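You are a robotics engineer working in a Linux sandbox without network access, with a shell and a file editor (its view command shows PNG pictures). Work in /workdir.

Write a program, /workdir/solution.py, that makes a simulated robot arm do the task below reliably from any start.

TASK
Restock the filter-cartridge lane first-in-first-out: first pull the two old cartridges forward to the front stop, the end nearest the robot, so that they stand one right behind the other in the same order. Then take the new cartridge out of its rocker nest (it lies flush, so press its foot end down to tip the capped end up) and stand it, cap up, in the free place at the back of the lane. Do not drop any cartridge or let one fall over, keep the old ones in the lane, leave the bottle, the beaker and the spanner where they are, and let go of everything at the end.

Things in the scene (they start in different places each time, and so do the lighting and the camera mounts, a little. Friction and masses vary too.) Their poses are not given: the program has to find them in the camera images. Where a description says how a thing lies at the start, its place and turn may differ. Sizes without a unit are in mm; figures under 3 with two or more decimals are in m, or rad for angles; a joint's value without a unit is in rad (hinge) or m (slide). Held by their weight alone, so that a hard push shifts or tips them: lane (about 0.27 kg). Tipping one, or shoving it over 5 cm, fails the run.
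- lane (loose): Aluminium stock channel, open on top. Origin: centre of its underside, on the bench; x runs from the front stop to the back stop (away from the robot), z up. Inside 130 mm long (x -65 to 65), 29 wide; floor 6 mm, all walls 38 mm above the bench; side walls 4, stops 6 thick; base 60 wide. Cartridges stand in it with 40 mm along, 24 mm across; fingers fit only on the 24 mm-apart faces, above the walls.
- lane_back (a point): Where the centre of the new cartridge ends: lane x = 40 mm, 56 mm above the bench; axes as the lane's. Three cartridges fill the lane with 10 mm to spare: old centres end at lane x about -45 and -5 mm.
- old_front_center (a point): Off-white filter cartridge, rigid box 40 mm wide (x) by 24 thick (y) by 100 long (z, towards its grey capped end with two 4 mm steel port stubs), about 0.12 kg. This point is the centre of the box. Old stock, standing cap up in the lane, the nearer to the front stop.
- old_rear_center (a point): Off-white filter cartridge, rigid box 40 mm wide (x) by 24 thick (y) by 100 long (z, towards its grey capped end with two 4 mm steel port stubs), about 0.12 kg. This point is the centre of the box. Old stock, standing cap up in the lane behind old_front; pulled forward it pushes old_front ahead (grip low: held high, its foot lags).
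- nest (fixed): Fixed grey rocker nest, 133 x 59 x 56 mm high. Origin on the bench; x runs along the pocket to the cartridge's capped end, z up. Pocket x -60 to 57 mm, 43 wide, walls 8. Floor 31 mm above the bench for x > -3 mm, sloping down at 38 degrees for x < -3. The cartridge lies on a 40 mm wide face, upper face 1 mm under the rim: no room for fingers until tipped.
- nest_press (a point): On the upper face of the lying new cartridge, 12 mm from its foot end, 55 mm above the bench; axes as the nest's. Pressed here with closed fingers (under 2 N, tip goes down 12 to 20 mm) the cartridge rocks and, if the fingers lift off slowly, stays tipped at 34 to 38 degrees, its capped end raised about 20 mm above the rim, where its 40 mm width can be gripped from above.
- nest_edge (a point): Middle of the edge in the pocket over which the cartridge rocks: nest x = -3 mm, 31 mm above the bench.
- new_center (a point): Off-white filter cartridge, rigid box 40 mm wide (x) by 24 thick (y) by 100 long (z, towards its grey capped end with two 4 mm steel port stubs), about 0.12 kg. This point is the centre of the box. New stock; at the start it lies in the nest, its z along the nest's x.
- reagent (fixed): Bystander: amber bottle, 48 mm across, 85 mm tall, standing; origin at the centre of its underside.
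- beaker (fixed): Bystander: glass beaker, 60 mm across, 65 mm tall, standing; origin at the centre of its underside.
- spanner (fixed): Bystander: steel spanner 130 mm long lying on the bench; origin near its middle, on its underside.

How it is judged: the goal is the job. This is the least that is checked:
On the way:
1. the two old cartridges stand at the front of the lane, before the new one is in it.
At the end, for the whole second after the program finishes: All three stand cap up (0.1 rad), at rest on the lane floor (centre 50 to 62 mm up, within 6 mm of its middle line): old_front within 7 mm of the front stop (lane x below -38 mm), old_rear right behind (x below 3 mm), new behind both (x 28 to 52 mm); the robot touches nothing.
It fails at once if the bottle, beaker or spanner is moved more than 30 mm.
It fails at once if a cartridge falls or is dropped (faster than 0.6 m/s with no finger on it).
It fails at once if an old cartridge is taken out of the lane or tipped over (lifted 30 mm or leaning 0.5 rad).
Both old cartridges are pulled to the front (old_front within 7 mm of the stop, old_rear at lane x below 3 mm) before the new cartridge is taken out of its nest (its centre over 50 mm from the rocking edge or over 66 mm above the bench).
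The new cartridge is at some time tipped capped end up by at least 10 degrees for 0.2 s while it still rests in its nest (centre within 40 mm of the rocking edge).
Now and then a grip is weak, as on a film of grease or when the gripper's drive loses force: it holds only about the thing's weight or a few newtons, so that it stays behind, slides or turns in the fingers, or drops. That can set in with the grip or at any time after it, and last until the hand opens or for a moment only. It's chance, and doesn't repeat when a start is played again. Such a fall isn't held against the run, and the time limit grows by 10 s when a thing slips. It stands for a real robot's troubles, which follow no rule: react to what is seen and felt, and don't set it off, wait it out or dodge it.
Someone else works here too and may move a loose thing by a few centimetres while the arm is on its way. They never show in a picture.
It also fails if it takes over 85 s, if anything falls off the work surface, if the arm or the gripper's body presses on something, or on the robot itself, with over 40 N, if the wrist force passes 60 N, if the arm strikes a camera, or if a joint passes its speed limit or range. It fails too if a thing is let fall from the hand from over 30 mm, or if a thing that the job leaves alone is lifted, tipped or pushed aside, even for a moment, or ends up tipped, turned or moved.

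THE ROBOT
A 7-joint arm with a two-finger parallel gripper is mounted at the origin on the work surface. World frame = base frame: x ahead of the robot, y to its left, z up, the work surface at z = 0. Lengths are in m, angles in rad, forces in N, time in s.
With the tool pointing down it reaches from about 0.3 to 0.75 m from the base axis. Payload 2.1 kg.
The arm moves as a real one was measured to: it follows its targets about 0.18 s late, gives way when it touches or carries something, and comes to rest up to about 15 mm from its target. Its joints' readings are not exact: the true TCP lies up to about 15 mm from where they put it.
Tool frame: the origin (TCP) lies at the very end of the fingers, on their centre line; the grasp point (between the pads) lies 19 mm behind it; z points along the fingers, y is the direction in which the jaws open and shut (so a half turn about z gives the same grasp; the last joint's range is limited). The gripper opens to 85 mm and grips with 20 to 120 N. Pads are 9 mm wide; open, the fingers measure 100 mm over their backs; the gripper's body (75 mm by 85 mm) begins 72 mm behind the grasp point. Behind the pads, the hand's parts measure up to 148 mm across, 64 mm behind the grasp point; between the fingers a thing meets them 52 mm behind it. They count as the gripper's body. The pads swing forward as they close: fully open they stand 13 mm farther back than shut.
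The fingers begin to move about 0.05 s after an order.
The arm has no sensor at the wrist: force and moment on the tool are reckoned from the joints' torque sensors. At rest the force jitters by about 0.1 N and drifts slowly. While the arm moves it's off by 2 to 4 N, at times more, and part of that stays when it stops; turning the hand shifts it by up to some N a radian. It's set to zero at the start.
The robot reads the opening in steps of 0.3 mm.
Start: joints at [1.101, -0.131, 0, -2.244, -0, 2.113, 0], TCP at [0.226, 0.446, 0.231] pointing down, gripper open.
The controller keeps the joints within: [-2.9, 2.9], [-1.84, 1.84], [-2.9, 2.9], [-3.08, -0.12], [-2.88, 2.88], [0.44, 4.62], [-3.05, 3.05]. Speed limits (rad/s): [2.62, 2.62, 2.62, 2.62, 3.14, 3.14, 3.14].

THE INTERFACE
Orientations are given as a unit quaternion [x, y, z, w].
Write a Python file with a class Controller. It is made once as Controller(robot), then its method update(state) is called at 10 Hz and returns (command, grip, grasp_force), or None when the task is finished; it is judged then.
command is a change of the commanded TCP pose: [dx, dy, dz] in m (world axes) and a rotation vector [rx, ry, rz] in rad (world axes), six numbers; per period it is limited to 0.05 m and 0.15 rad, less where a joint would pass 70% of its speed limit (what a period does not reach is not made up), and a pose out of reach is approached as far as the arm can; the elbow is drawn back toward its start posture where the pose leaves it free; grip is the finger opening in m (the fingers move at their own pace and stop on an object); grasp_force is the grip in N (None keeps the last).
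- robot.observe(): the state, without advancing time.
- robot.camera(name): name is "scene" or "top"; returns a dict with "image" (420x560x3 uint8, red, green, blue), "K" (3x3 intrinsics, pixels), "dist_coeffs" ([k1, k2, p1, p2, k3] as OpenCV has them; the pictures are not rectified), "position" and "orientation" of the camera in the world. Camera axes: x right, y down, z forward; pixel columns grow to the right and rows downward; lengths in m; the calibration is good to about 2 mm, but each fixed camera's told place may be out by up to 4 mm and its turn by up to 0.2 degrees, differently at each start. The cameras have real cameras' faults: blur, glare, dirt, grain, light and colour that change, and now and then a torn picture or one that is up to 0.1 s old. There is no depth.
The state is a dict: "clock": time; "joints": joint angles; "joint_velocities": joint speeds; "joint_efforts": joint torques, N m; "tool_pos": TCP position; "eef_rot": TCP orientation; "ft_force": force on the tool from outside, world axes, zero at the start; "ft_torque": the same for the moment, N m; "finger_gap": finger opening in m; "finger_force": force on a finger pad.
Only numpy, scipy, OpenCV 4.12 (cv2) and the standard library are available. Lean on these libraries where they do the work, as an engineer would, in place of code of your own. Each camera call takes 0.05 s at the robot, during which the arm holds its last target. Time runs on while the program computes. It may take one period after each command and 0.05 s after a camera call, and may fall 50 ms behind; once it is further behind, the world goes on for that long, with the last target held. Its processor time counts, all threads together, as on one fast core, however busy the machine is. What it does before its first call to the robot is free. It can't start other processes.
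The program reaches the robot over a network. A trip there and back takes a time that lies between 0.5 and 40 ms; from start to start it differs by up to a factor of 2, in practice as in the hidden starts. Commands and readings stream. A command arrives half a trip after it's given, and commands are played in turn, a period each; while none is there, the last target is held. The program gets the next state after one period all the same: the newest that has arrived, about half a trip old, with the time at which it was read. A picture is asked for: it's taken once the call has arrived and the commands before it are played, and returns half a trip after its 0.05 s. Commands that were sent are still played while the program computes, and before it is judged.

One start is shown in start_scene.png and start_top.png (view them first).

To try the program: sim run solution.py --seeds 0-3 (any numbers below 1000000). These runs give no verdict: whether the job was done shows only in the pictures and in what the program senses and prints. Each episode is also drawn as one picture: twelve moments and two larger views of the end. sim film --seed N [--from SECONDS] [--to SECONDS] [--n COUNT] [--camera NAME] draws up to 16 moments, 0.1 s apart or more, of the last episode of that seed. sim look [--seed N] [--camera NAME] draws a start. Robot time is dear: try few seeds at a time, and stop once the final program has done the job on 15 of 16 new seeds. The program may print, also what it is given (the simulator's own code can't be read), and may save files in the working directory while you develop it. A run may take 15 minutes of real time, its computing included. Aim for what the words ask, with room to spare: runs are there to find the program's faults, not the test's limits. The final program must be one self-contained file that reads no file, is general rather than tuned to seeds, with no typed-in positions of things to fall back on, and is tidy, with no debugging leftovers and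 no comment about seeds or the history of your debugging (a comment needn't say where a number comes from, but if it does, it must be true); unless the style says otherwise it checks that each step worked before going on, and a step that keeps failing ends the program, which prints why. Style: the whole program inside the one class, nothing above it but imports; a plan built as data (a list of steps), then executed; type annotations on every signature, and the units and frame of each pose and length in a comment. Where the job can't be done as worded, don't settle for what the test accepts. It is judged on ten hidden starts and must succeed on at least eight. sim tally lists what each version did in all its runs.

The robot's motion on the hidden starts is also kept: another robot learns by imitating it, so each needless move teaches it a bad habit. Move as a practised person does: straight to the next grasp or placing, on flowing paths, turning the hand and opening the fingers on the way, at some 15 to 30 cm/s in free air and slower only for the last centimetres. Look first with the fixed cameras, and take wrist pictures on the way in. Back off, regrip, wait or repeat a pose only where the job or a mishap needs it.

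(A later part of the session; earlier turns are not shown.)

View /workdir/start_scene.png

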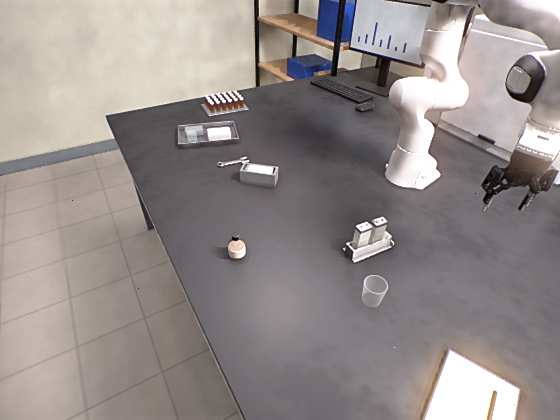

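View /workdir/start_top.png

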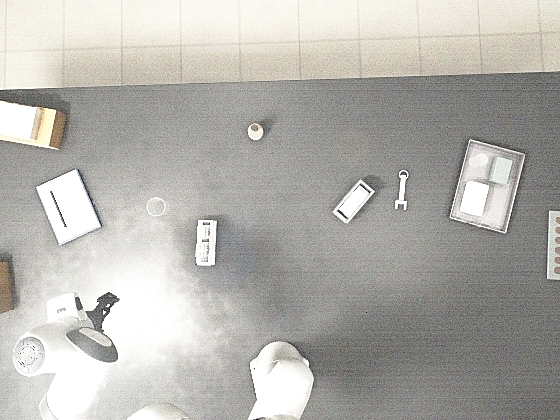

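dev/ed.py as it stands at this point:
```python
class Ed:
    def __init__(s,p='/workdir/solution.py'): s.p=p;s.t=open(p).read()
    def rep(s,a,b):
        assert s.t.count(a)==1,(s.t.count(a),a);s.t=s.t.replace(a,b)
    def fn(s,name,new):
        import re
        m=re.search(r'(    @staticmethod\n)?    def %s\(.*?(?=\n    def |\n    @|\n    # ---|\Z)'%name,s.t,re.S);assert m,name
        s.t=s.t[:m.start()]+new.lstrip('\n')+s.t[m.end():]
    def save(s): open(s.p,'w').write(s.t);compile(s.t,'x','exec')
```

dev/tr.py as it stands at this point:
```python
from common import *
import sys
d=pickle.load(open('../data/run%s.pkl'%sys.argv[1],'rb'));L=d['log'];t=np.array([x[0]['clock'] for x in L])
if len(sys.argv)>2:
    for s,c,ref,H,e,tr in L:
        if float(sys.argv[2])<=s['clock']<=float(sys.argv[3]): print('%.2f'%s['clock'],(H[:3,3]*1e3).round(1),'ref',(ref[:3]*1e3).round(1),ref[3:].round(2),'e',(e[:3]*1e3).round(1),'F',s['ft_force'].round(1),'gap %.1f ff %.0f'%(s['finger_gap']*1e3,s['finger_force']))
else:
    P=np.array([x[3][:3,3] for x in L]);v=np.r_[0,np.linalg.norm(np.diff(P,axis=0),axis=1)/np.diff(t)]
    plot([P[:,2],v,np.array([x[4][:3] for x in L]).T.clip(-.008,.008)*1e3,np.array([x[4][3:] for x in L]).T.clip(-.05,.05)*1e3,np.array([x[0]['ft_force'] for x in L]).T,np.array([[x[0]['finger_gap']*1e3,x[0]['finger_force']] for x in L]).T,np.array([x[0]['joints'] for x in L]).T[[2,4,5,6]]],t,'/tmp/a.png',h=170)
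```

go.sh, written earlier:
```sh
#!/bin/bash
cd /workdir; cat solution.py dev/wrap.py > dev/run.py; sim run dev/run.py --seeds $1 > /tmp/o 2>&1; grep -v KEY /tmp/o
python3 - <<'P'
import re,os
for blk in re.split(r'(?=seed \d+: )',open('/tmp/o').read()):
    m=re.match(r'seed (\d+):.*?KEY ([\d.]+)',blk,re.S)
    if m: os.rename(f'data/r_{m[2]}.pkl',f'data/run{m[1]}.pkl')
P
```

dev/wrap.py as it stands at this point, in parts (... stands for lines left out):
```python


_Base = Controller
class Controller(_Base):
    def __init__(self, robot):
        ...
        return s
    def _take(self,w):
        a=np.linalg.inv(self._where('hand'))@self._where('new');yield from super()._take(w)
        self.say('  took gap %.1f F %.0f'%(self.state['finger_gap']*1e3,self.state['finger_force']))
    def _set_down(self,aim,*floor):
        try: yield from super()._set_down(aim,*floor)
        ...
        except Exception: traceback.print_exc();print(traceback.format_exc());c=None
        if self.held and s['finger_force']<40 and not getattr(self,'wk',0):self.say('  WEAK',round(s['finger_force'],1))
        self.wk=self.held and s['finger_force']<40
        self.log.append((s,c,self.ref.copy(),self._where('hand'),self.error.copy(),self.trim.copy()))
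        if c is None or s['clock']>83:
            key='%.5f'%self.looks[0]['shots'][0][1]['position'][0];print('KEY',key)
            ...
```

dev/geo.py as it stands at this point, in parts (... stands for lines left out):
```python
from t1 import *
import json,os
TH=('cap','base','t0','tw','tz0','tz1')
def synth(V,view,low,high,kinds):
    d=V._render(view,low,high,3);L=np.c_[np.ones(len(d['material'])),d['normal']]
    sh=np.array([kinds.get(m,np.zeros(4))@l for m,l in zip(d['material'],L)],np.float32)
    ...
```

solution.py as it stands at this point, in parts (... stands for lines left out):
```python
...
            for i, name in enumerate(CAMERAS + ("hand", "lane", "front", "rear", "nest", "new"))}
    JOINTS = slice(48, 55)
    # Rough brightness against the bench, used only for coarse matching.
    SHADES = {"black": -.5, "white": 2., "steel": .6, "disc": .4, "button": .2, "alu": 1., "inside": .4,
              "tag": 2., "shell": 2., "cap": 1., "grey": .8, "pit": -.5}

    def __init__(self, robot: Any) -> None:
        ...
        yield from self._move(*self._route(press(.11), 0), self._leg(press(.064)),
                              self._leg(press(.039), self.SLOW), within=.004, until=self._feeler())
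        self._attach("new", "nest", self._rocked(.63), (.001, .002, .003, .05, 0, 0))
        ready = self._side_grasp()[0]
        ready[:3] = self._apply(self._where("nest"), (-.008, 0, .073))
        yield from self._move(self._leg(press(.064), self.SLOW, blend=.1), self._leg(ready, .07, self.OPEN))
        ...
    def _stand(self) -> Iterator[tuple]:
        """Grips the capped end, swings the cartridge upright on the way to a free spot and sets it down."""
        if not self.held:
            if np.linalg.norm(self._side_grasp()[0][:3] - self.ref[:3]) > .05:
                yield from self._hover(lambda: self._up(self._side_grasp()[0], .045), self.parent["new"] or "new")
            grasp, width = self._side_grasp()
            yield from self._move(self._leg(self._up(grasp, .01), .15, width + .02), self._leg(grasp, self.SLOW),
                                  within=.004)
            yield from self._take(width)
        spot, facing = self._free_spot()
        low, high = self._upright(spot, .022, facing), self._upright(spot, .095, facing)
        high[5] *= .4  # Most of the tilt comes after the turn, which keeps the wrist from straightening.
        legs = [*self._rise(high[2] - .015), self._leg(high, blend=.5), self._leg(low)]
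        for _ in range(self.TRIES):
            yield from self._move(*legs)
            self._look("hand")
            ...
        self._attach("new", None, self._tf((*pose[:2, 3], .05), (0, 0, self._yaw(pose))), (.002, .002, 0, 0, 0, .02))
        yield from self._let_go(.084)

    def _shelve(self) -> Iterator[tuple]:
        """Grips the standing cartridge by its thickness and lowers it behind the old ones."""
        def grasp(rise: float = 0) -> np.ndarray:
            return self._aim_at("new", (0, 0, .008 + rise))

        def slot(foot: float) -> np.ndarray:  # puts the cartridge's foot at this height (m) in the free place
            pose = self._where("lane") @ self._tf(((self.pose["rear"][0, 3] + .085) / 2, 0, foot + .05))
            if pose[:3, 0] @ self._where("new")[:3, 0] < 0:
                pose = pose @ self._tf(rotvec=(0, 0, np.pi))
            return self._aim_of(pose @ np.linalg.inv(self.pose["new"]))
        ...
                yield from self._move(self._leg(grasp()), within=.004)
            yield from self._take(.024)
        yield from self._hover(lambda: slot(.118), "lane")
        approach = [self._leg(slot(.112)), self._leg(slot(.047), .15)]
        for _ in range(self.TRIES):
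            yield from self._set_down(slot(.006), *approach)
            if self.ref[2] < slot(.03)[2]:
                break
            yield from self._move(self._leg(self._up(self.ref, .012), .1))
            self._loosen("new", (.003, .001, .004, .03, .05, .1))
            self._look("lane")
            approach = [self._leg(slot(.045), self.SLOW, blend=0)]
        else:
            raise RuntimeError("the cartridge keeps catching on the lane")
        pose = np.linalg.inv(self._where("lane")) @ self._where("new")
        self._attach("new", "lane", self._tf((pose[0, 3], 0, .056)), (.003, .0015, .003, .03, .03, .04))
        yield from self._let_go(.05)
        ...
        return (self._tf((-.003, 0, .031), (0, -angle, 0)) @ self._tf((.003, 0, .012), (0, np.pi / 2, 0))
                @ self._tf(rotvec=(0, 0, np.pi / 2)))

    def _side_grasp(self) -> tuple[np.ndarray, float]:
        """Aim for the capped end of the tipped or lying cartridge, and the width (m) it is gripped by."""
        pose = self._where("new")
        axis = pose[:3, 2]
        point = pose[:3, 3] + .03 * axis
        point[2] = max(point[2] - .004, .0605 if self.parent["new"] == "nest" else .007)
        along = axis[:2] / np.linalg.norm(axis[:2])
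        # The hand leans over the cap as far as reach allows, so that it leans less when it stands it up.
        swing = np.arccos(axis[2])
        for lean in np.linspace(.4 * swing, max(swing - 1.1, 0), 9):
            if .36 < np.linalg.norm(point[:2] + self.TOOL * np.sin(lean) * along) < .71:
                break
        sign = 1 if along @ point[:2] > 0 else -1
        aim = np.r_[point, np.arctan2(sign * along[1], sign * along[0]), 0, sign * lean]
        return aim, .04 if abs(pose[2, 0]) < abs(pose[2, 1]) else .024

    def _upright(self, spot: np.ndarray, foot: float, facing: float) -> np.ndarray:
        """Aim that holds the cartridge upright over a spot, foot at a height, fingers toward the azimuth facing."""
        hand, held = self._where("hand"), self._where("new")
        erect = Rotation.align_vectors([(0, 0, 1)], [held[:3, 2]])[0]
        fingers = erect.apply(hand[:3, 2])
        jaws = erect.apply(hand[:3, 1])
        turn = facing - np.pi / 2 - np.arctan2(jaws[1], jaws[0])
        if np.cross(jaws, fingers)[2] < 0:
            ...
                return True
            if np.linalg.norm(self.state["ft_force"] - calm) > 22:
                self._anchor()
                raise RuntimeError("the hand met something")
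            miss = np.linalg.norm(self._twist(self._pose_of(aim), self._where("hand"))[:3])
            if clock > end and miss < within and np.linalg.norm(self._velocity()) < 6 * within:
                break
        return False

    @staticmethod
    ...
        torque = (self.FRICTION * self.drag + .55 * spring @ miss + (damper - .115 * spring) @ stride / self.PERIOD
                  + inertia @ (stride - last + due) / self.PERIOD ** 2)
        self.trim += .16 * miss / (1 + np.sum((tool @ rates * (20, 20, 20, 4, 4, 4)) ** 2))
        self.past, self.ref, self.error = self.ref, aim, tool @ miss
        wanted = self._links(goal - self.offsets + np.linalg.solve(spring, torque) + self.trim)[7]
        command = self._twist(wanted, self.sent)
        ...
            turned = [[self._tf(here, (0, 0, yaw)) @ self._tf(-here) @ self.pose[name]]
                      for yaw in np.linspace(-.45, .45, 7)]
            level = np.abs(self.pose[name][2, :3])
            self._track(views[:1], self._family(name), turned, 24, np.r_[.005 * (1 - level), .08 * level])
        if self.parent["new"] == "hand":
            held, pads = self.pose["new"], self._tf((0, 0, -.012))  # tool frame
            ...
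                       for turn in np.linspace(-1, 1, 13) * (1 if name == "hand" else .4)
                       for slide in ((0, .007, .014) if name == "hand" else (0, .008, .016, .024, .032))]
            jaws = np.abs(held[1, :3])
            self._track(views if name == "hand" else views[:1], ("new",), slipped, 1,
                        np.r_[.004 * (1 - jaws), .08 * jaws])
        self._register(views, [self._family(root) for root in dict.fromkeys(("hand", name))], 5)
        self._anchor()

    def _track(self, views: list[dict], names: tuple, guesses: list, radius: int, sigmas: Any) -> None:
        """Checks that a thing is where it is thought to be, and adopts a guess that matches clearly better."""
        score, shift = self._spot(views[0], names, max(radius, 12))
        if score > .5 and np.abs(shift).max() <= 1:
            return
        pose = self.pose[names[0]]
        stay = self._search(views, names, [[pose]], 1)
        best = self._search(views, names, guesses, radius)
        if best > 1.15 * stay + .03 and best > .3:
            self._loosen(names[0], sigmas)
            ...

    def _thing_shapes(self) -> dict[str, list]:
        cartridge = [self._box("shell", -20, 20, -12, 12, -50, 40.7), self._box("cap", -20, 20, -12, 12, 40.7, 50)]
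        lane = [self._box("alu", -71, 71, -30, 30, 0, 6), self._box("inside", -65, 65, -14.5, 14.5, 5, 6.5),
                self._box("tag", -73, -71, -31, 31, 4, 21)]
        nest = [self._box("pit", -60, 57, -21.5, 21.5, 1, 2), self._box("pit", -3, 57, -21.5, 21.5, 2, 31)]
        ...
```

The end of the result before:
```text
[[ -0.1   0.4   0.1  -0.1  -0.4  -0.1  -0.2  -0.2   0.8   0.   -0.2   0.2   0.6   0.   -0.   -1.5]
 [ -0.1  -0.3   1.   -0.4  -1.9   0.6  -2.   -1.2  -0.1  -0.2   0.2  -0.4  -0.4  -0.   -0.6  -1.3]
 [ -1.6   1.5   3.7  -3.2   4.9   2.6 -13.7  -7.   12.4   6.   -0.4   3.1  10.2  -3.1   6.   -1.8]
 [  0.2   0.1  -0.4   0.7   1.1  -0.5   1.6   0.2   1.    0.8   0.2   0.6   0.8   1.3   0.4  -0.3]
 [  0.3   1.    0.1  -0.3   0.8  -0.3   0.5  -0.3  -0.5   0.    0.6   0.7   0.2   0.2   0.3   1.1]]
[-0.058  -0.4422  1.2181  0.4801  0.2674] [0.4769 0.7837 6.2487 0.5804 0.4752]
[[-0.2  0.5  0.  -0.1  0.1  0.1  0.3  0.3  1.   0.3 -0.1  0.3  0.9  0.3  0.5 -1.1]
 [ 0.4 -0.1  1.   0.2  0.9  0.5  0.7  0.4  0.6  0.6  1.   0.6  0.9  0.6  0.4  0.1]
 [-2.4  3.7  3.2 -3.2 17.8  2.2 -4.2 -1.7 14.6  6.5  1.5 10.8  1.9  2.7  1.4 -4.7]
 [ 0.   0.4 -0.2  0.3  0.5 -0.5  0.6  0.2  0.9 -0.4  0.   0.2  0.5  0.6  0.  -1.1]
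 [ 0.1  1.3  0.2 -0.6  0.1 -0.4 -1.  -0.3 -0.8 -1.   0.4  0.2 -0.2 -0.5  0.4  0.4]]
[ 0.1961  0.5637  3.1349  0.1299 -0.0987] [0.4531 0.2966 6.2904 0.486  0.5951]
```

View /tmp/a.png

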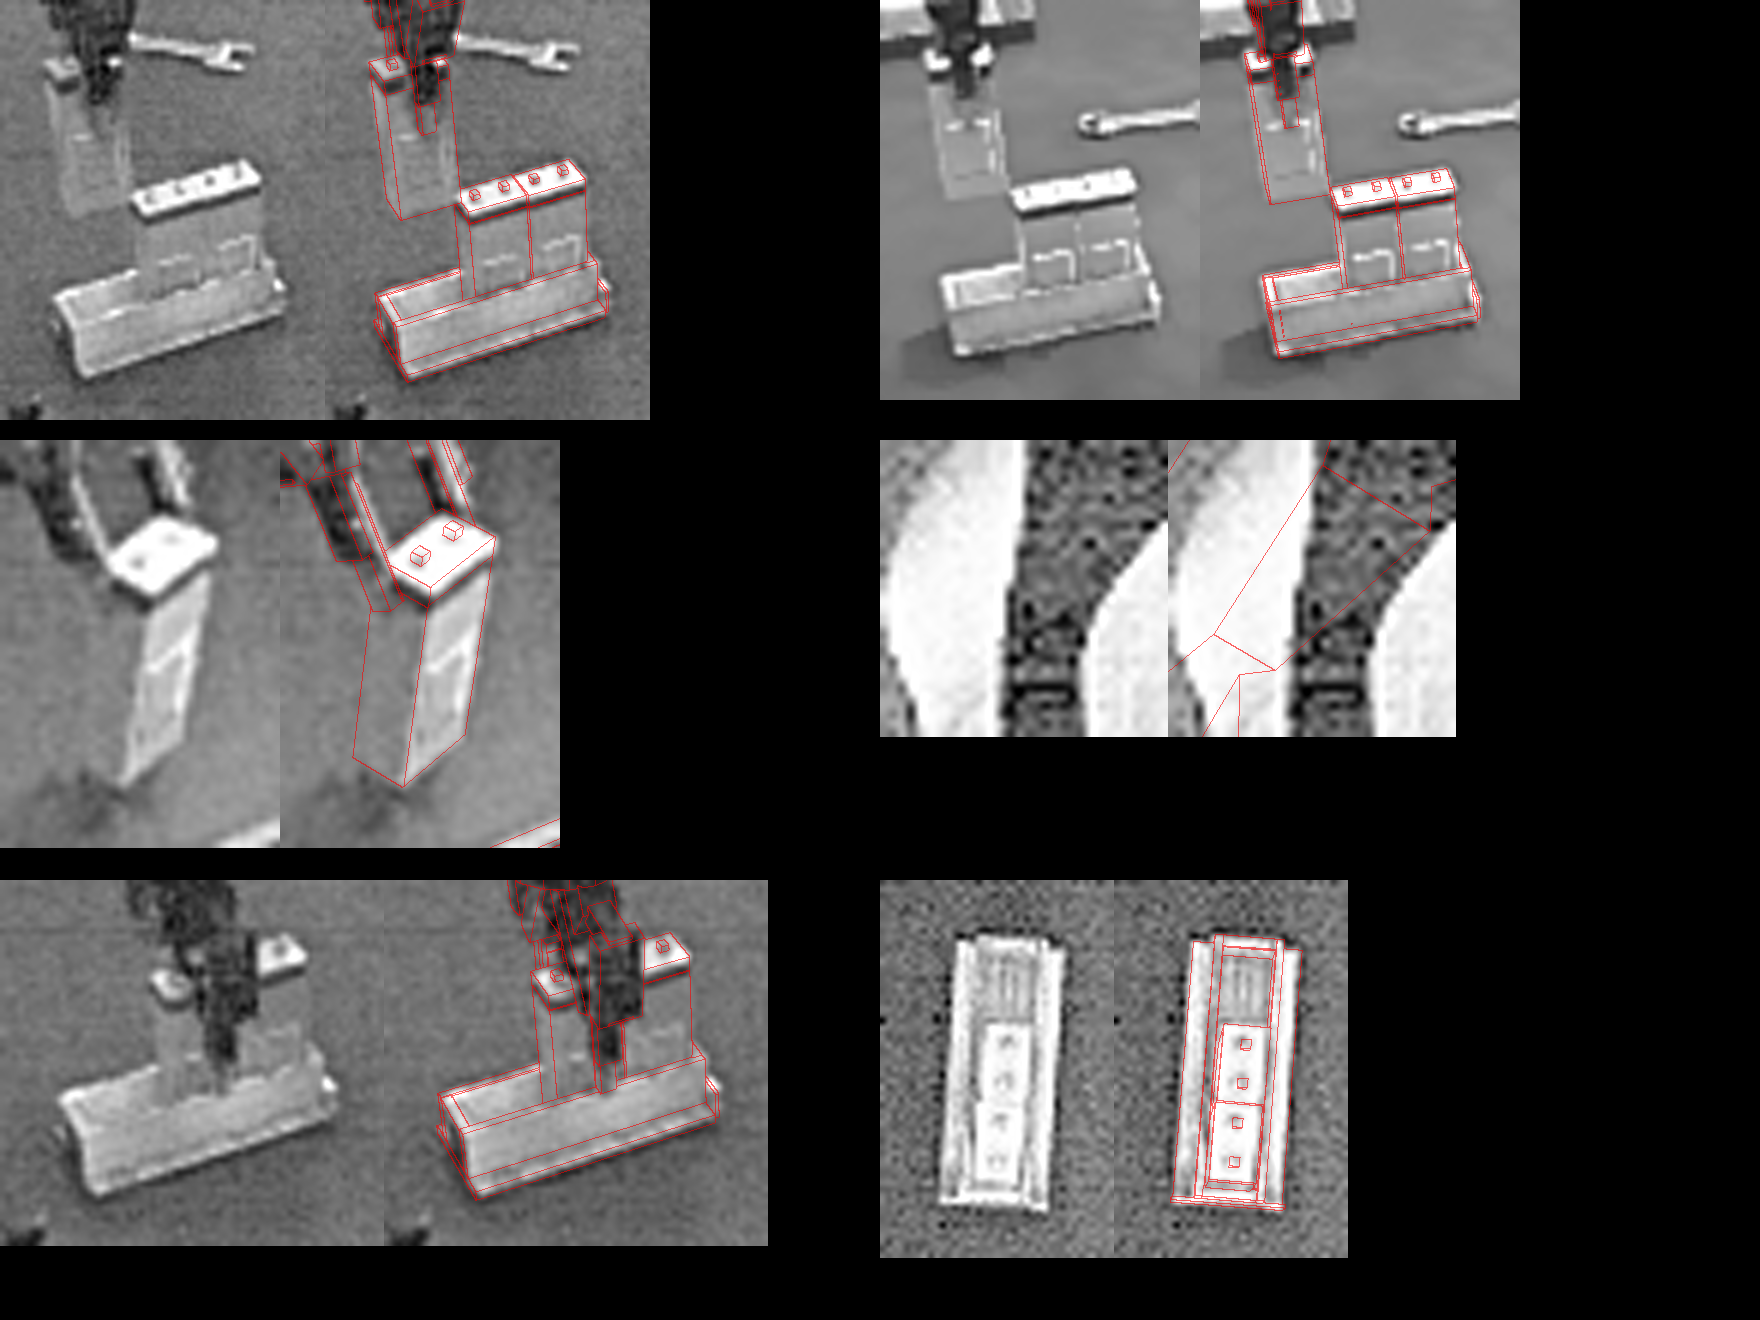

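```bash
cd /workdir/dev; python3 - <<'E'
from ed import Ed
e=Ed()
e.rep('lane = [self._box("alu", -71, 71, -30','lane = [self._box("base", -71, 71, -30')
e.rep('''"alu": 1., "inside": .4,
              "tag"''','''"alu": 1., "base": 1.,
              "inside": .4, "tag"''')
e.rep('''            self._track(views if name == "hand" else views[:1], ("new",), slipped, 1,
                        np.r_[.004 * (1 - jaws), .08 * jaws])''','''            self._track(views[0], ("new",), slipped, 1, np.r_[.004 * (1 - jaws), .08 * jaws])''')
e.rep("self._track(views[:1], self._family","self._track(views[0], self._family")
e.rep("def _track(self, views: list[dict],","def _track(self, view: dict,")
e.rep("self._spot(views[0], names, max(radius, 12))","self._spot(view, names, max(radius, 12))")
e.rep("self._search(views, names, [[pose]], 1)","self._search([view], names, [[pose]], 1)")
e.rep("best = self._search(views, names, guesses, radius)","best = self._search([view], names, guesses, radius)")
e.fn('_side_grasp','''
    def _side_grasp(self) -> tuple[np.ndarray, float]:
        """Aim for the capped end of the tipped or lying cartridge, and the width (m) it is gripped by.

        The hand leans over the cap as far as it can, so that it leans less once the cartridge is upright.
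        Where a fallen cartridge leaves no room for that, the aim is straight down on its middle.
        """
        pose = self._where("new")
        axis, nested = pose[:3, 2], self.parent["new"] == "nest"
        along, swing = axis[:2] / np.linalg.norm(axis[:2]), np.arccos(axis[2])
        point = pose[:3, 3] + .03 * axis
        for lean in np.linspace(.4 * swing, max(swing - 1.1, 0), 9):
            reach = np.linalg.norm(point[:2] + self.TOOL * np.sin(lean) * along)  # m, of the wrist
            if .42 < reach < .71:
                break
        if not nested and not (.42 < reach < .73 and self.room(point[None, :2] + .04 * along)[0] > .04):
            point, lean = pose[:3, 3], 0.
        sign = 1 if along @ point[:2] > 0 else -1
        aim = np.r_[point[:2], max(point[2] - .004, .0605 if nested else .007),
                    np.arctan2(sign * along[1], sign * along[0]), 0, sign * lean]
        return aim, .04 if abs(pose[2, 0]) < abs(pose[2, 1]) else .024
''')
e.rep('''        spot, facing = self._free_spot()
        low, high''','''        spot, facing = self._free_spot()
        if abs(self.pose["new"][2, 2]) < .2:  # Held square across, it is first laid where the hand can lean.
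            yield from self._lay(spot, facing)
            return
        low, high''')
e.rep('''    def _shelve(self)''','''    def _lay(self, spot: np.ndarray, facing: float) -> Iterator[tuple]:
        """Lays the held cartridge on a spot (m) with its foot toward the azimuth facing."""
        aim = np.r_[spot, self.ref[2], facing - np.pi * (self.pose["new"][0, 2] > 0), 0, 0]
        yield from self._move(*self._rise(self.CLEAR), self._leg(self._up(aim, self.CLEAR - aim[2])),
                              self._leg(self._up(aim, .02)), within=.004)
        yield from self._set_down(aim)
        self._attach("new", None, self._where("new"), [.002] * 3 + [.03] * 3)
        yield from self._let_go()

    def _shelve(self)''')
e.rep('''            if np.linalg.norm(self._side_grasp()[0][:3] - self.ref[:3]) > .05:''','''            if self.parent["new"] != "nest" or np.linalg.norm(self._side_grasp()[0][:3] - self.ref[:3]) > .05:''')
e.rep('''                raise RuntimeError("the hand met something")
''','''                raise RuntimeError("the hand met something")
            if np.linalg.norm(self.error[:3]) > .05:
                self._anchor()
                raise RuntimeError("the arm cannot follow the path")
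''')
e.rep("        self.past, self.ref, self.error =","        self.trim = np.clip(self.trim, -.15, .15)\n        self.past, self.ref, self.error =")
e.rep('''        def slot(foot: float) -> np.ndarray:  # puts the cartridge's foot at this height (m) in the free place
            pose = self._where("lane") @ self._tf(((self.pose["rear"][0, 3] + .085) / 2, 0, foot + .05))
''','''        def slot(foot: float, side: float = 0) -> np.ndarray:
            """Aim that has the cartridge's foot at a height and a lane y (m) in the free place."""
            pose = self._where("lane") @ self._tf(((self.pose["rear"][0, 3] + .085) / 2, side, foot + .05))
''')
e.rep('''        approach = [self._leg(slot(.112)), self._leg(slot(.047), .15)]
        for _ in range(self.TRIES):
            yield from self._set_down(slot(.006), *approach)
            if self.ref[2] < slot(.03)[2]:
                break
            yield from self._move(self._leg(self._up(self.ref, .012), .1))
            self._loosen("new", (.003, .001, .004, .03, .05, .1))
            self._look("lane")
            approach = [self._leg(slot(.045), self.SLOW, blend=0)]
        else:
            raise RuntimeError("the cartridge keeps catching on the lane")
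''','''        yield from self._set_down(slot(.006), self._leg(slot(.112)), self._leg(slot(.047), .15))
        sides = [0, .002, -.002]  # m, lane y at which to try again if it catches on a wall
        while self.ref[2] > slot(.024)[2]:
            yield from self._move(self._leg(self._up(self.ref, .012), .1))
            self._loosen("new", (.003, .001, .004, .03, .05, .1))
            self._look("lane")
            if not sides:
                raise RuntimeError("the cartridge keeps catching on the lane")
            side = sides.pop(0)
            yield from self._set_down(slot(.006, side), self._leg(slot(.046, side), self.SLOW, blend=0))
''')
e.save()
w=Ed('wrap.py')
w.rep("        self.say('  took gap","        self.nt=getattr(self,'nt',0)+1;self.tt=self.state['clock']\n        self.say('  took gap")
w.rep("        self.log.append(","""        if c is not None and INJ and getattr(self,'nt',0):
            n,t0,g,dur=INJ[int(self.looks[0]['shots'][0][1]['position'][0]*1e5)%len(INJ)]
            if self.nt==n and t0<=s['clock']-self.tt<t0+dur:
                if not hasattr(self,'inj'): self.inj=1;self.say('  INJECT',n,t0,g,dur)
                c=(c[0],(.04 if n==1 else .024)+g,c[2])
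        self.log.append(""")
w.rep("_Base = Controller","import json,os\nINJ=json.load(open('/workdir/dev/inj.json')) if os.path.exists('/workdir/dev/inj.json') else []\n_Base = Controller");w.save()
E
export OMP_NUM_THREADS=1 OPENBLAS_NUM_THREADS=1; python3 off.py lying | grep -v restocked | cut -c1-85
echo '[[1,1.6,0.003,0.3]]' > inj.json; ./go.sh 8 | cut -c1-215;  echo '[[2,1.0,0.003,0.4]]' > inj.json; ./go.sh 9 | cut -c1-215
```

```text
Mishap while trying to stand it on the bench: no floor was felt under the cartridge.
Mishap while trying to stand it on the bench: no floor was felt under the cartridge.
Mishap while trying to stand it on the bench: no floor was felt under the cartridge.
Mishap while trying to stand it on the bench: no floor was felt under the cartridge.
Stopped: could not stand it on the bench: no floor was felt under the cartridge.
Mishap while trying to stand it on the bench: no floor was felt under the cartridge.
Mishap while trying to stand it on the bench: no floor was felt under the cartridge.
Mishap while trying to stand it on the bench: no floor was felt under the cartridge.
Mishap while trying to stand it on the bench: no floor was felt under the cartridge.
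Stopped: could not stand it on the bench: no floor was felt under the cartridge.
Mishap while trying to stand it on the bench: no floor was felt under the cartridge.
Mishap while trying to stand it on the bench: no floor was felt under the cartridge.
Mishap while trying to stand it on the bench: no floor was felt under the cartridge.
Mishap while trying to stand it on the bench: no floor was felt under the cartridge.
Stopped: could not stand it on the bench: no floor was felt under the cartridge.
Mishap while trying to stand it on the bench: no floor was felt under the cartridge.
Mishap while trying to stand it on the bench: no floor was felt under the cartridge.
Mishap while trying to stand it on the bench: no floor was felt under the cartridge.
Mishap while trying to stand it on the bench: no floor was felt under the cartridge.
Stopped: could not stand it on the bench: no floor was felt under the cartridge.
Mishap while trying to stand it on the bench: no floor was felt under the cartridge.
Mishap while trying to stand it on the bench: no floor was felt under the cartridge.
Mishap while trying to stand it on the bench: no floor was felt under the cartridge.
Mishap while trying to stand it on the bench: no floor was felt under the cartridge.
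Stopped: could not stand it on the bench: no floor was felt under the cartridge.
Mishap while trying to stand it on the bench: no floor was felt under the cartridge.
Mishap while trying to stand it on the bench: no floor was felt under the cartridge.
Mishap while trying to stand it on the bench: no floor was felt under the cartridge.
Mishap while trying to stand it on the bench: no floor was felt under the cartridge.
Stopped: could not stand it on the bench: no floor was felt under the cartridge.
Mishap while trying to stand it on the bench: no floor was felt under the cartridge.
Mishap while trying to stand it on the bench: no floor was felt under the cartridge.
Mishap while trying to stand it on the bench: no floor was felt under the cartridge.
Mishap while trying to stand it on the bench: no floor was felt under the cartridge.
Stopped: could not stand it on the bench: no floor was felt under the cartridge.
Mishap while trying to stand it on the bench: no floor was felt under the cartridge.
Mishap while trying to stand it on the bench: no floor was felt under the cartridge.
Mishap while trying to stand it on the bench: no floor was felt under the cartridge.
Mishap while trying to stand it on the bench: no floor was felt under the cartridge.
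Stopped: could not stand it on the bench: no floor was felt under the cartridge.
Mishap while trying to stand it on the bench: no floor was felt under the cartridge.
Mishap while trying to stand it on the bench: no floor was felt under the cartridge.
Mishap while trying to stand it on the bench: no floor was felt under the cartridge.
Mishap while trying to stand it on the bench: no floor was felt under the cartridge.
Stopped: could not stand it on the bench: no floor was felt under the cartridge.
Mishap while trying to stand it on the bench: no floor was felt under the cartridge.
Mishap while trying to stand it on the bench: no floor was felt under the cartridge.
Mishap while trying to stand it on the bench: no floor was felt under the cartridge.
Mishap while trying to stand it on the bench: no floor was felt under the cartridge.
Stopped: could not stand it on the bench: no floor was felt under the cartridge.
Mishap while trying to stand it on the bench: no floor was felt under the cartridge.
Mishap while trying to stand it on the bench: no floor was felt under the cartridge.
Mishap while trying to stand it on the bench: no floor was felt under the cartridge.
Mishap while trying to stand it on the bench: no floor was felt under the cartridge.
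Stopped: could not stand it on the bench: no floor was felt under the cartridge.
Mishap while trying to stand it on the bench: no floor was felt under the cartridge.
Mishap while trying to stand it on the bench: no floor was felt under the cartridge.
Mishap while trying to stand it on the bench: no floor was felt under the cartridge.
Mishap while trying to stand it on the bench: no floor was felt under the cartridge.
Stopped: could not stand it on the bench: no floor was felt under the cartridge.
Mishap while trying to stand it on the bench: no floor was felt under the cartridge.
Mishap while trying to stand it on the bench: no floor was felt under the cartridge.
Mishap while trying to stand it on the bench: no floor was felt under the cartridge.
Mishap while trying to stand it on the bench: no floor was felt under the cartridge.
Stopped: could not stand it on the bench: no floor was felt under the cartridge.
0 t 19.3 sat 0.00 emax 9 27 q4 -2.63..-1.96 q6 2.74 q7 -1.57..0.22 clear 71 swing 100
1 t 19.2 sat 0.00 emax 10 17 q4 -2.47..-2.18 q6 2.77 q7 -1.57..-0.00 clear 43 swing 1
2 t 21.0 sat 0.00 emax 10 35 q4 -2.81..-1.83 q6 3.33 q7 -1.78..1.22 clear 34 swing 16
3 t 22.5 sat 0.00 emax 12 31 q4 -2.74..-1.86 q6 2.69 q7 -2.40..1.24 clear 37 swing 17
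4 t 17.3 sat 0.00 emax 9 38 q4 -2.64..-1.70 q6 2.64 q7 0.00..2.21 clear 37 swing 17 l
5 t 18.1 sat 0.00 emax 10 35 q4 -2.26..-1.81 q6 2.50 q7 -2.51..0.25 clear 30 swing 16
6 t 17.5 sat 0.00 emax 13 46 q4 -2.72..-1.89 q6 2.56 q7 -0.36..2.44 clear 50 swing 17
7 t 19.2 sat 0.00 emax 9 34 q4 -2.33..-1.84 q6 2.50 q7 -2.51..0.34 clear 30 swing 15 
8 t 18.5 sat 0.00 emax 11 33 q4 -2.36..-1.78 q6 2.54 q7 -2.57..0.19 clear 20 swing 14
9 t 19.6 sat 0.00 emax 11 15 q4 -2.59..-2.24 q6 2.90 q7 -1.60..0.00 clear 108 swing 1
10 t 17.4 sat 0.00 emax 12 32 q4 -2.68..-1.87 q6 2.69 q7 -0.00..2.25 clear 49 swing 1
11 t 18.1 sat 0.00 emax 9 11 q4 -2.65..-2.24 q6 2.91 q7 -1.60..-0.00 clear 164 swing 
12 t 18.7 sat 0.00 emax 9 26 q4 -2.43..-1.94 q6 2.59 q7 -0.00..1.57 clear 43 swing 10
13 t 20.3 sat 0.00 emax 10 32 q4 -2.28..-1.51 q6 2.44 q7 -2.44..0.69 clear 49 swing 1
14 t 23.8 sat 0.31 emax 17 39 q4 -2.74..-1.72 q6 3.25 q7 -2.36..1.21 clear 53 swing 1
15 t 19.3 sat 0.00 emax 10 34 q4 -2.38..-1.76 q6 2.55 q7 -2.57..0.47 clear 30 swing 1
16 t 20.3 sat 0.00 emax 10 46 q4 -2.86..-1.77 q6 2.67 q7 -2.11..1.21 clear 35 swing 1
17 t 19.6 sat 0.00 emax 10 14 q4 -2.59..-2.24 q6 2.81 q7 -1.59..0.57 clear 38 swing 1
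18 t 18.2 sat 0.00 emax 10 31 q4 -2.53..-2.24 q6 2.75 q7 -1.58..0.00 clear 46 swing 1
19 t 18.8 sat 0.00 emax 10 12 q4 -2.61..-2.21 q6 2.74 q7 -1.57..0.00 clear 34 swing 1
20 t 20.0 sat 0.00 emax 9 9 q4 -2.58..-2.24 q6 2.75 q7 -1.58..0.82 clear 35 swing 100
21 t 19.1 sat 0.00 emax 10 34 q4 -2.25..-1.67 q6 2.43 q7 -2.43..0.00 clear 79 swing 1
22 t 19.9 sat 0.00 emax 11 13 q4 -2.64..-2.08 q6 2.76 q7 -1.57..0.32 clear 68 swing 1
23 t 19.4 sat 0.00 emax 10 28 q4 -2.28..-1.42 q6 2.51 q7 -2.56..0.03 clear 55 swing 1
24 t 19.9 sat 0.00 emax 9 36 q4 -2.41..-1.95 q6 2.68 q7 -0.57..1.57 clear 73 swing 10
25 t 18.8 sat 0.00 emax 11 13 q4 -2.45..-1.94 q6 2.59 q7 -1.59..0.00 clear 6 swing 10
26 t 19.7 sat 0.00 emax 8 25 q4 -2.65..-1.96 q6 2.76 q7 -1.57..0.80 clear 38 swing 10
27 t 20.4 sat 0.00 emax 8 30 q4 -2.32..-1.36 q6 2.53 q7 -2.43..0.79 clear 63 swing 17
28 t 18.6 sat 0.00 emax 8 36 q4 -2.30..-1.85 q6 2.50 q7 -2.53..0.00 clear 0 swing 16 
29 t 20.0 sat 0.00 emax 9 34 q4 -2.27..-1.51 q6 2.42 q7 -2.42..0.74 clear 34 swing 16
30 t 20.4 sat 0.00 emax 11 42 q4 -2.37..-1.35 q6 2.55 q7 -2.60..0.00 clear 62 swing 1
31 t 19.6 sat 0.00 emax 9 38 q4 -2.32..-1.86 q6 2.46 q7 -2.46..0.68 clear 17 swing 17
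seed 8: ran (38.83 s, 2.04 s of it while the program computed)
  peaks (forces smoothed over 0.04 s; joint_speed as a share of its limit): {'wrist_N': 8.66, 'joint_speed': 0.53}
  printed:
    0.0 STEP find the lane and the nest
    0.1   look ['hand', 'lane', 'nest'] hand [-6.5, -1.5, -5.5] dlane [599.0, -55.4] old [-18.7, 0.9] [39.9, -0.8] new nest [-0.3, -0.8, 43.0] d [-0.3, -0.8, 43.0, 1209.2, 1209.2, 1209.2] up 1.57
    0.1 STEP pull the old cartridges to the front
    4.5   search ('lane', 'front', 'rear') 0.49
    4.5   look ['hand', 'lane'] hand [-4.5, 6.8, -4.8] dlane [-0.6, 0.0] old [-18.6, 0.9] [39.8, -0.8] new nest [-0.3, -0.8, 43.0] d [0.0, -0.0, 0.0, 0.0, 0.0, 0.0] up 1.57
    7.7   search ('front', 'rear') 0.38
    7.7   look ['hand', 'lane'] hand [-5.0, 5.6, -4.4] dlane [0.7, 0.2] old [-44.8, -0.1] [-5.4, 0.2] new nest [-0.3, -0.8, 43.0] d [-0.0, -0.0, 0.0, 0.0, 0.0, 0.0] up 1.57
    7.7 STEP tip the new cartridge up
    12.4   look ['hand', 'nest'] hand [-6.3, 4.5, -1.8] dlane [0.3, -0.3] old [-44.9, -0.1] [-5.4, 0.1] new nest [-8.7, 0.0, 42.3] d [-1.0, 0.0, -0.1, 0.0, 16.9, -0.0] up 0.96
    12.4 STEP stand it on the bench
    13.8   took gap 36.3 F 81
    15.5   INJECT 1 1.6 0.003 0.3
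    15.6   WEAK 5.4
    Mishap while trying to stand it on the bench: the cartridge slipped from the fingers.
    16.0 STEP find the slipped cartridge
    18.4   search ('new',) 0.70
    18.4   look ['new'] hand [-4.8, 2.2, -3.3] dlane [-0.0, -0.0] old [-44.8, -0.1] [-5.4, 0.1] new None [512.1, 244.2, 9.8] d [520.8, 244.2, -32.5, -282.8, 569.3, 1065.2] up 1.56
    18.4 STEP stand it on the bench
    21.2   look ['hand', 'new'] hand [-7.6, 2.7, -3.6] dlane [0.2, 0.3] old [-44.8, -0.1] [-5.4, 0.2] new None [512.4, 244.8, 9.2] d [0.3, 0.6, -0.6, 15.5, 5.1, -3.6] up 1.55
    22.6   took gap 36.8 F 81
    26.2   search ('new',) 0.20
    26.2   look ['hand'] hand [-2.0, 5.9, 2.8] dlane [0.1, 0.4] old [-44.8, -0.1] [-5.4, 0.1] new hand [-30.0, 0.0, 8.1] d [-2.3, 0.0, -4.7, 0.6, -23.4, 1.2] up 0.02
    27.6   touch [-1.7 -0.  -1.3]
    28.0 STEP set it into the back of the lane
    30.6   search ('new',) 0.52
    30.6   look ['hand', 'new'] hand [-7.2, 3.7, -3.7] dlane [-0.2, 0.1] old [-44.8, -0.1] [-5.4, 0.1] new None [557.9, 240.2, 50.1] d [-0.5, 0.3, 0.1, 1.9, 1.6, 9.0] up 0.00
    31.3   took gap 22.3 F 78
    34.2   search ('new',) 0.50
    34.2   look ['hand', 'lane'] hand [-3.4, 6.7, -3.7] dlane [0.6, 0.5] old [-45.3, 1.0] [-6.0, -0.1] new hand [3.0, 0.0, 8.5] d [1.9, 0.0, 0.6, -1.0, 4.3, -0.1] up 0.00
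    36.4   touch [ 0.3 -0.1 -0.1]
    37.5   look ['hand', 'lane'] hand [-3.7, 6.6, -3.8] dlane [-0.0, -0.1] old [-45.2, 1.1] [-6.2, -0.2] new lane [39.7, 0.2, 55.3] d [-0.1, 0.2, -0.7, 2.1, 10.4, -18.6] up 0.01
    The lane is restocked.
seed 8 drawn, picture: /workdir/pics/film_28_8.png
1 run
seed 9: ran (30.87 s, 1.42 s of it while the program computed)
  peaks (forces smoothed over 0.04 s; joint_speed as a share of its limit): {'wrist_N': 8.27, 'joint_speed': 0.52}
  printed:
    0.0 STEP find the lane and the nest
    0.1   look ['hand', 'lane', 'nest'] hand [-3.6, -2.8, -2.3] dlane [471.6, 131.9] old [-11.7, -0.4] [37.9, -1.0] new nest [0.3, 0.1, 43.0] d [0.3, 0.1, 43.0, 1209.2, 1209.2, 1209.2] up 1.57
    0.1 STEP pull the old cartridges to the front
    3.4   look ['hand', 'lane'] hand [-10.5, 3.8, -2.3] dlane [-3.1, -3.0] old [-11.6, -0.4] [38.1, -1.2] new nest [0.3, 0.1, 43.0] d [-0.0, -0.0, 0.0, 0.0, 0.0, 0.0] up 1.57
    6.6   search ('front', 'rear') 0.48
    6.6   look ['hand', 'lane'] hand [-10.8, 3.1, -1.7] dlane [0.5, 0.2] old [-45.2, -0.2] [-5.3, 0.1] new nest [0.3, 0.1, 43.0] d [-0.0, -0.0, 0.0, 0.0, 0.0, 0.0] up 1.57
    6.6 STEP tip the new cartridge up
    11.4   look ['hand', 'nest'] hand [-7.1, 9.5, -1.5] dlane [-0.0, 0.6] old [-45.2, -0.2] [-5.3, 0.1] new nest [-10.0, 0.2, 41.6] d [-2.4, 0.2, -0.8, 0.0, 3.3, -0.0] up 0.94
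    11.4 STEP stand it on the bench
    12.8   took gap 36.8 F 81
    12.9   WEAK 21.8
    Mishap while trying to stand it on the bench: the cartridge slipped from the fingers.
    13.3 STEP find the slipped cartridge
    14.1 STEP stand it on the bench
    15.0   look ['hand', 'nest'] hand [-6.6, 10.2, -2.7] dlane [0.1, 0.2] old [-45.2, -0.2] [-5.3, 0.1] new nest [-8.9, 1.3, 41.7] d [1.1, 1.1, 0.1, -15.5, -9.2, 24.9] up 0.94
    16.3   took gap 36.5 F 80
    17.3   INJECT 2 1.0 0.003 0.4
    19.8   search ('new',) 0.76
    19.8   look ['hand'] hand [-5.6, 9.6, 0.7] dlane [-0.3, 1.4] old [-45.2, -0.2] [-5.4, 0.1] new hand [-23.7, 0.1, 24.0] d [-4.3, 0.1, 0.1, 0.1, -24.7, 2.0] up 0.02
    21.0   touch [-0.1 -0.5  0.3]
    21.4 STEP set it into the back of the lane
    23.8   look ['hand', 'new'] hand [-10.2, 8.7, -2.6] dlane [0.1, -0.2] old [-45.2, -0.2] [-5.4, 0.1] new None [558.7, 20.4, 49.8] d [-1.2, 0.9, -0.2, -2.2, 0.9, -9.8] up 0.00
    24.4   took gap 22.3 F 78
    26.5   look ['hand', 'lane'] hand [-11.0, 6.6, -2.5] dlane [-0.1, 0.1] old [-46.3, 0.3] [-5.8, 0.0] new hand [1.1, 0.0, 8.9] d [1.5, 0.0, 0.2, -0.5, 17.6, 1.9] up 0.01
    28.4   touch [-0.4  0.   0. ]
    29.5   look ['hand', 'lane'] hand [-11.0, 6.8, -2.2] dlane [-0.0, 0.1] old [-46.4, 0.4] [-6.3, -0.0] new lane [37.8, 0.2, 56.7] d [-1.4, 0.2, 0.7, -8.0, 7.0, -49.4] up 0.01
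    The lane is restocked.
seed 9 drawn, picture: /workdir/pics/film_29_9.png
1 run
```

View /workdir/pics/film_28_8.png

```bash
cd /workdir/dev; python3 rp.py 8:5:new 8:5:new:top 8:7:new 8:7:new:top 8:6:new 8:4:new; python3 tr.py 9 12.6 13.6 | cut -c1-52,85-
```

View /tmp/a.png

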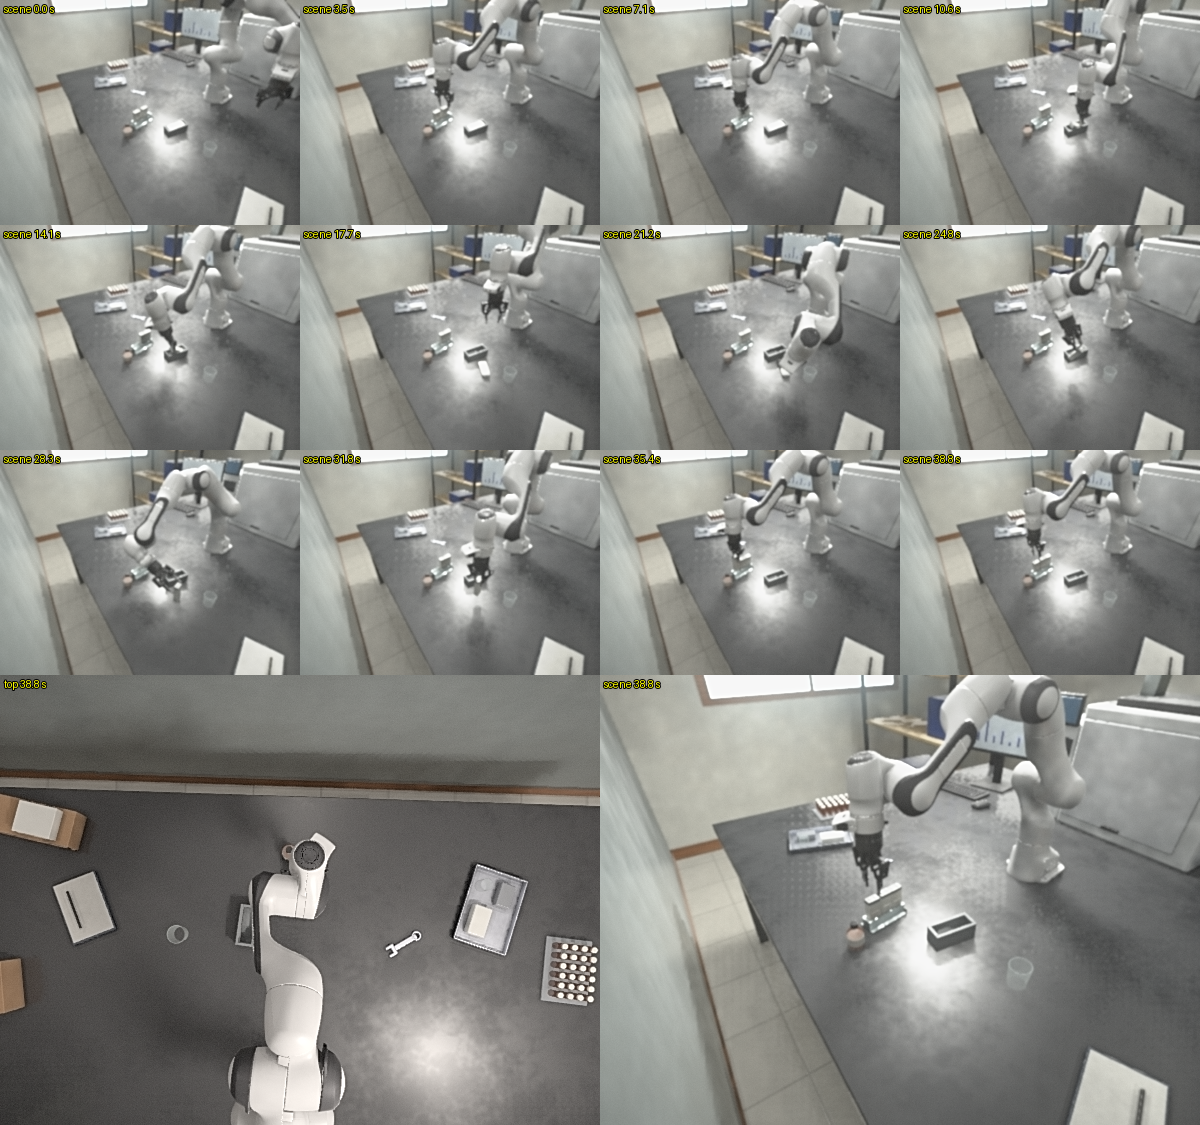

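```text
12.68 [ 625.3 -115.4   61.4] ref [ 624.  -115.4   60  -1. ] F [-3.5 -2.6  1.8] gap 36.8 ff 81
12.78 [ 625.2 -115.4   61.3] ref [ 625.2 -115.4   66-0.1 -0.1] F [-3.6 -3.5  0.3] gap 36.8 ff 81
12.88 [ 625.2 -115.4   61.2] ref [ 625.2 -115.4   80-0.1  0.6] F [-2.8 -3.7 -1.6] gap 39.1 ff 22
12.98 [ 624.9 -115.5   62.1] ref [ 625.2 -115.4  100.3 2.7] F [-2.9 -4.1 -2.7] gap 39.9 ff 4
13.08 [ 624.1 -115.7   68.3] ref [ 625.2 -115.4  121.5 3.4] F [-1.8 -2.8 -4.5] gap 39.9 ff 3
13.18 [ 624.9 -115.7   82.6] ref [ 624.8 -114.4  141 0.4  1.4] F [-3.4 -4.2 -4.9] gap 38.3 ff 1
13.28 [ 626.7 -115.3  102.9] ref [ 624.8 -114.4  141-0.4 -1.7] F [-2.9 -3.1 -3. ] gap 14.5 ff 0
13.38 [ 627.3 -114.7  124.7] ref [ 624.8 -114.4  141-0.7 -2.1] F [-3.4 -3.3 -1.8] gap 4.4 ff 0
13.48 [ 626.6 -113.7  139.3] ref [ 624.8 -114.4  141-1.5 -5.9] F [-1.8 -2.1 -2. ] gap 19.2 ff 0
13.58 [ 625.  -113.3  143.3] ref [ 624.8 -114.4  141-1.4 -2.7] F [-3.4 -2.6 -4.1] gap 34.2 ff 0
```

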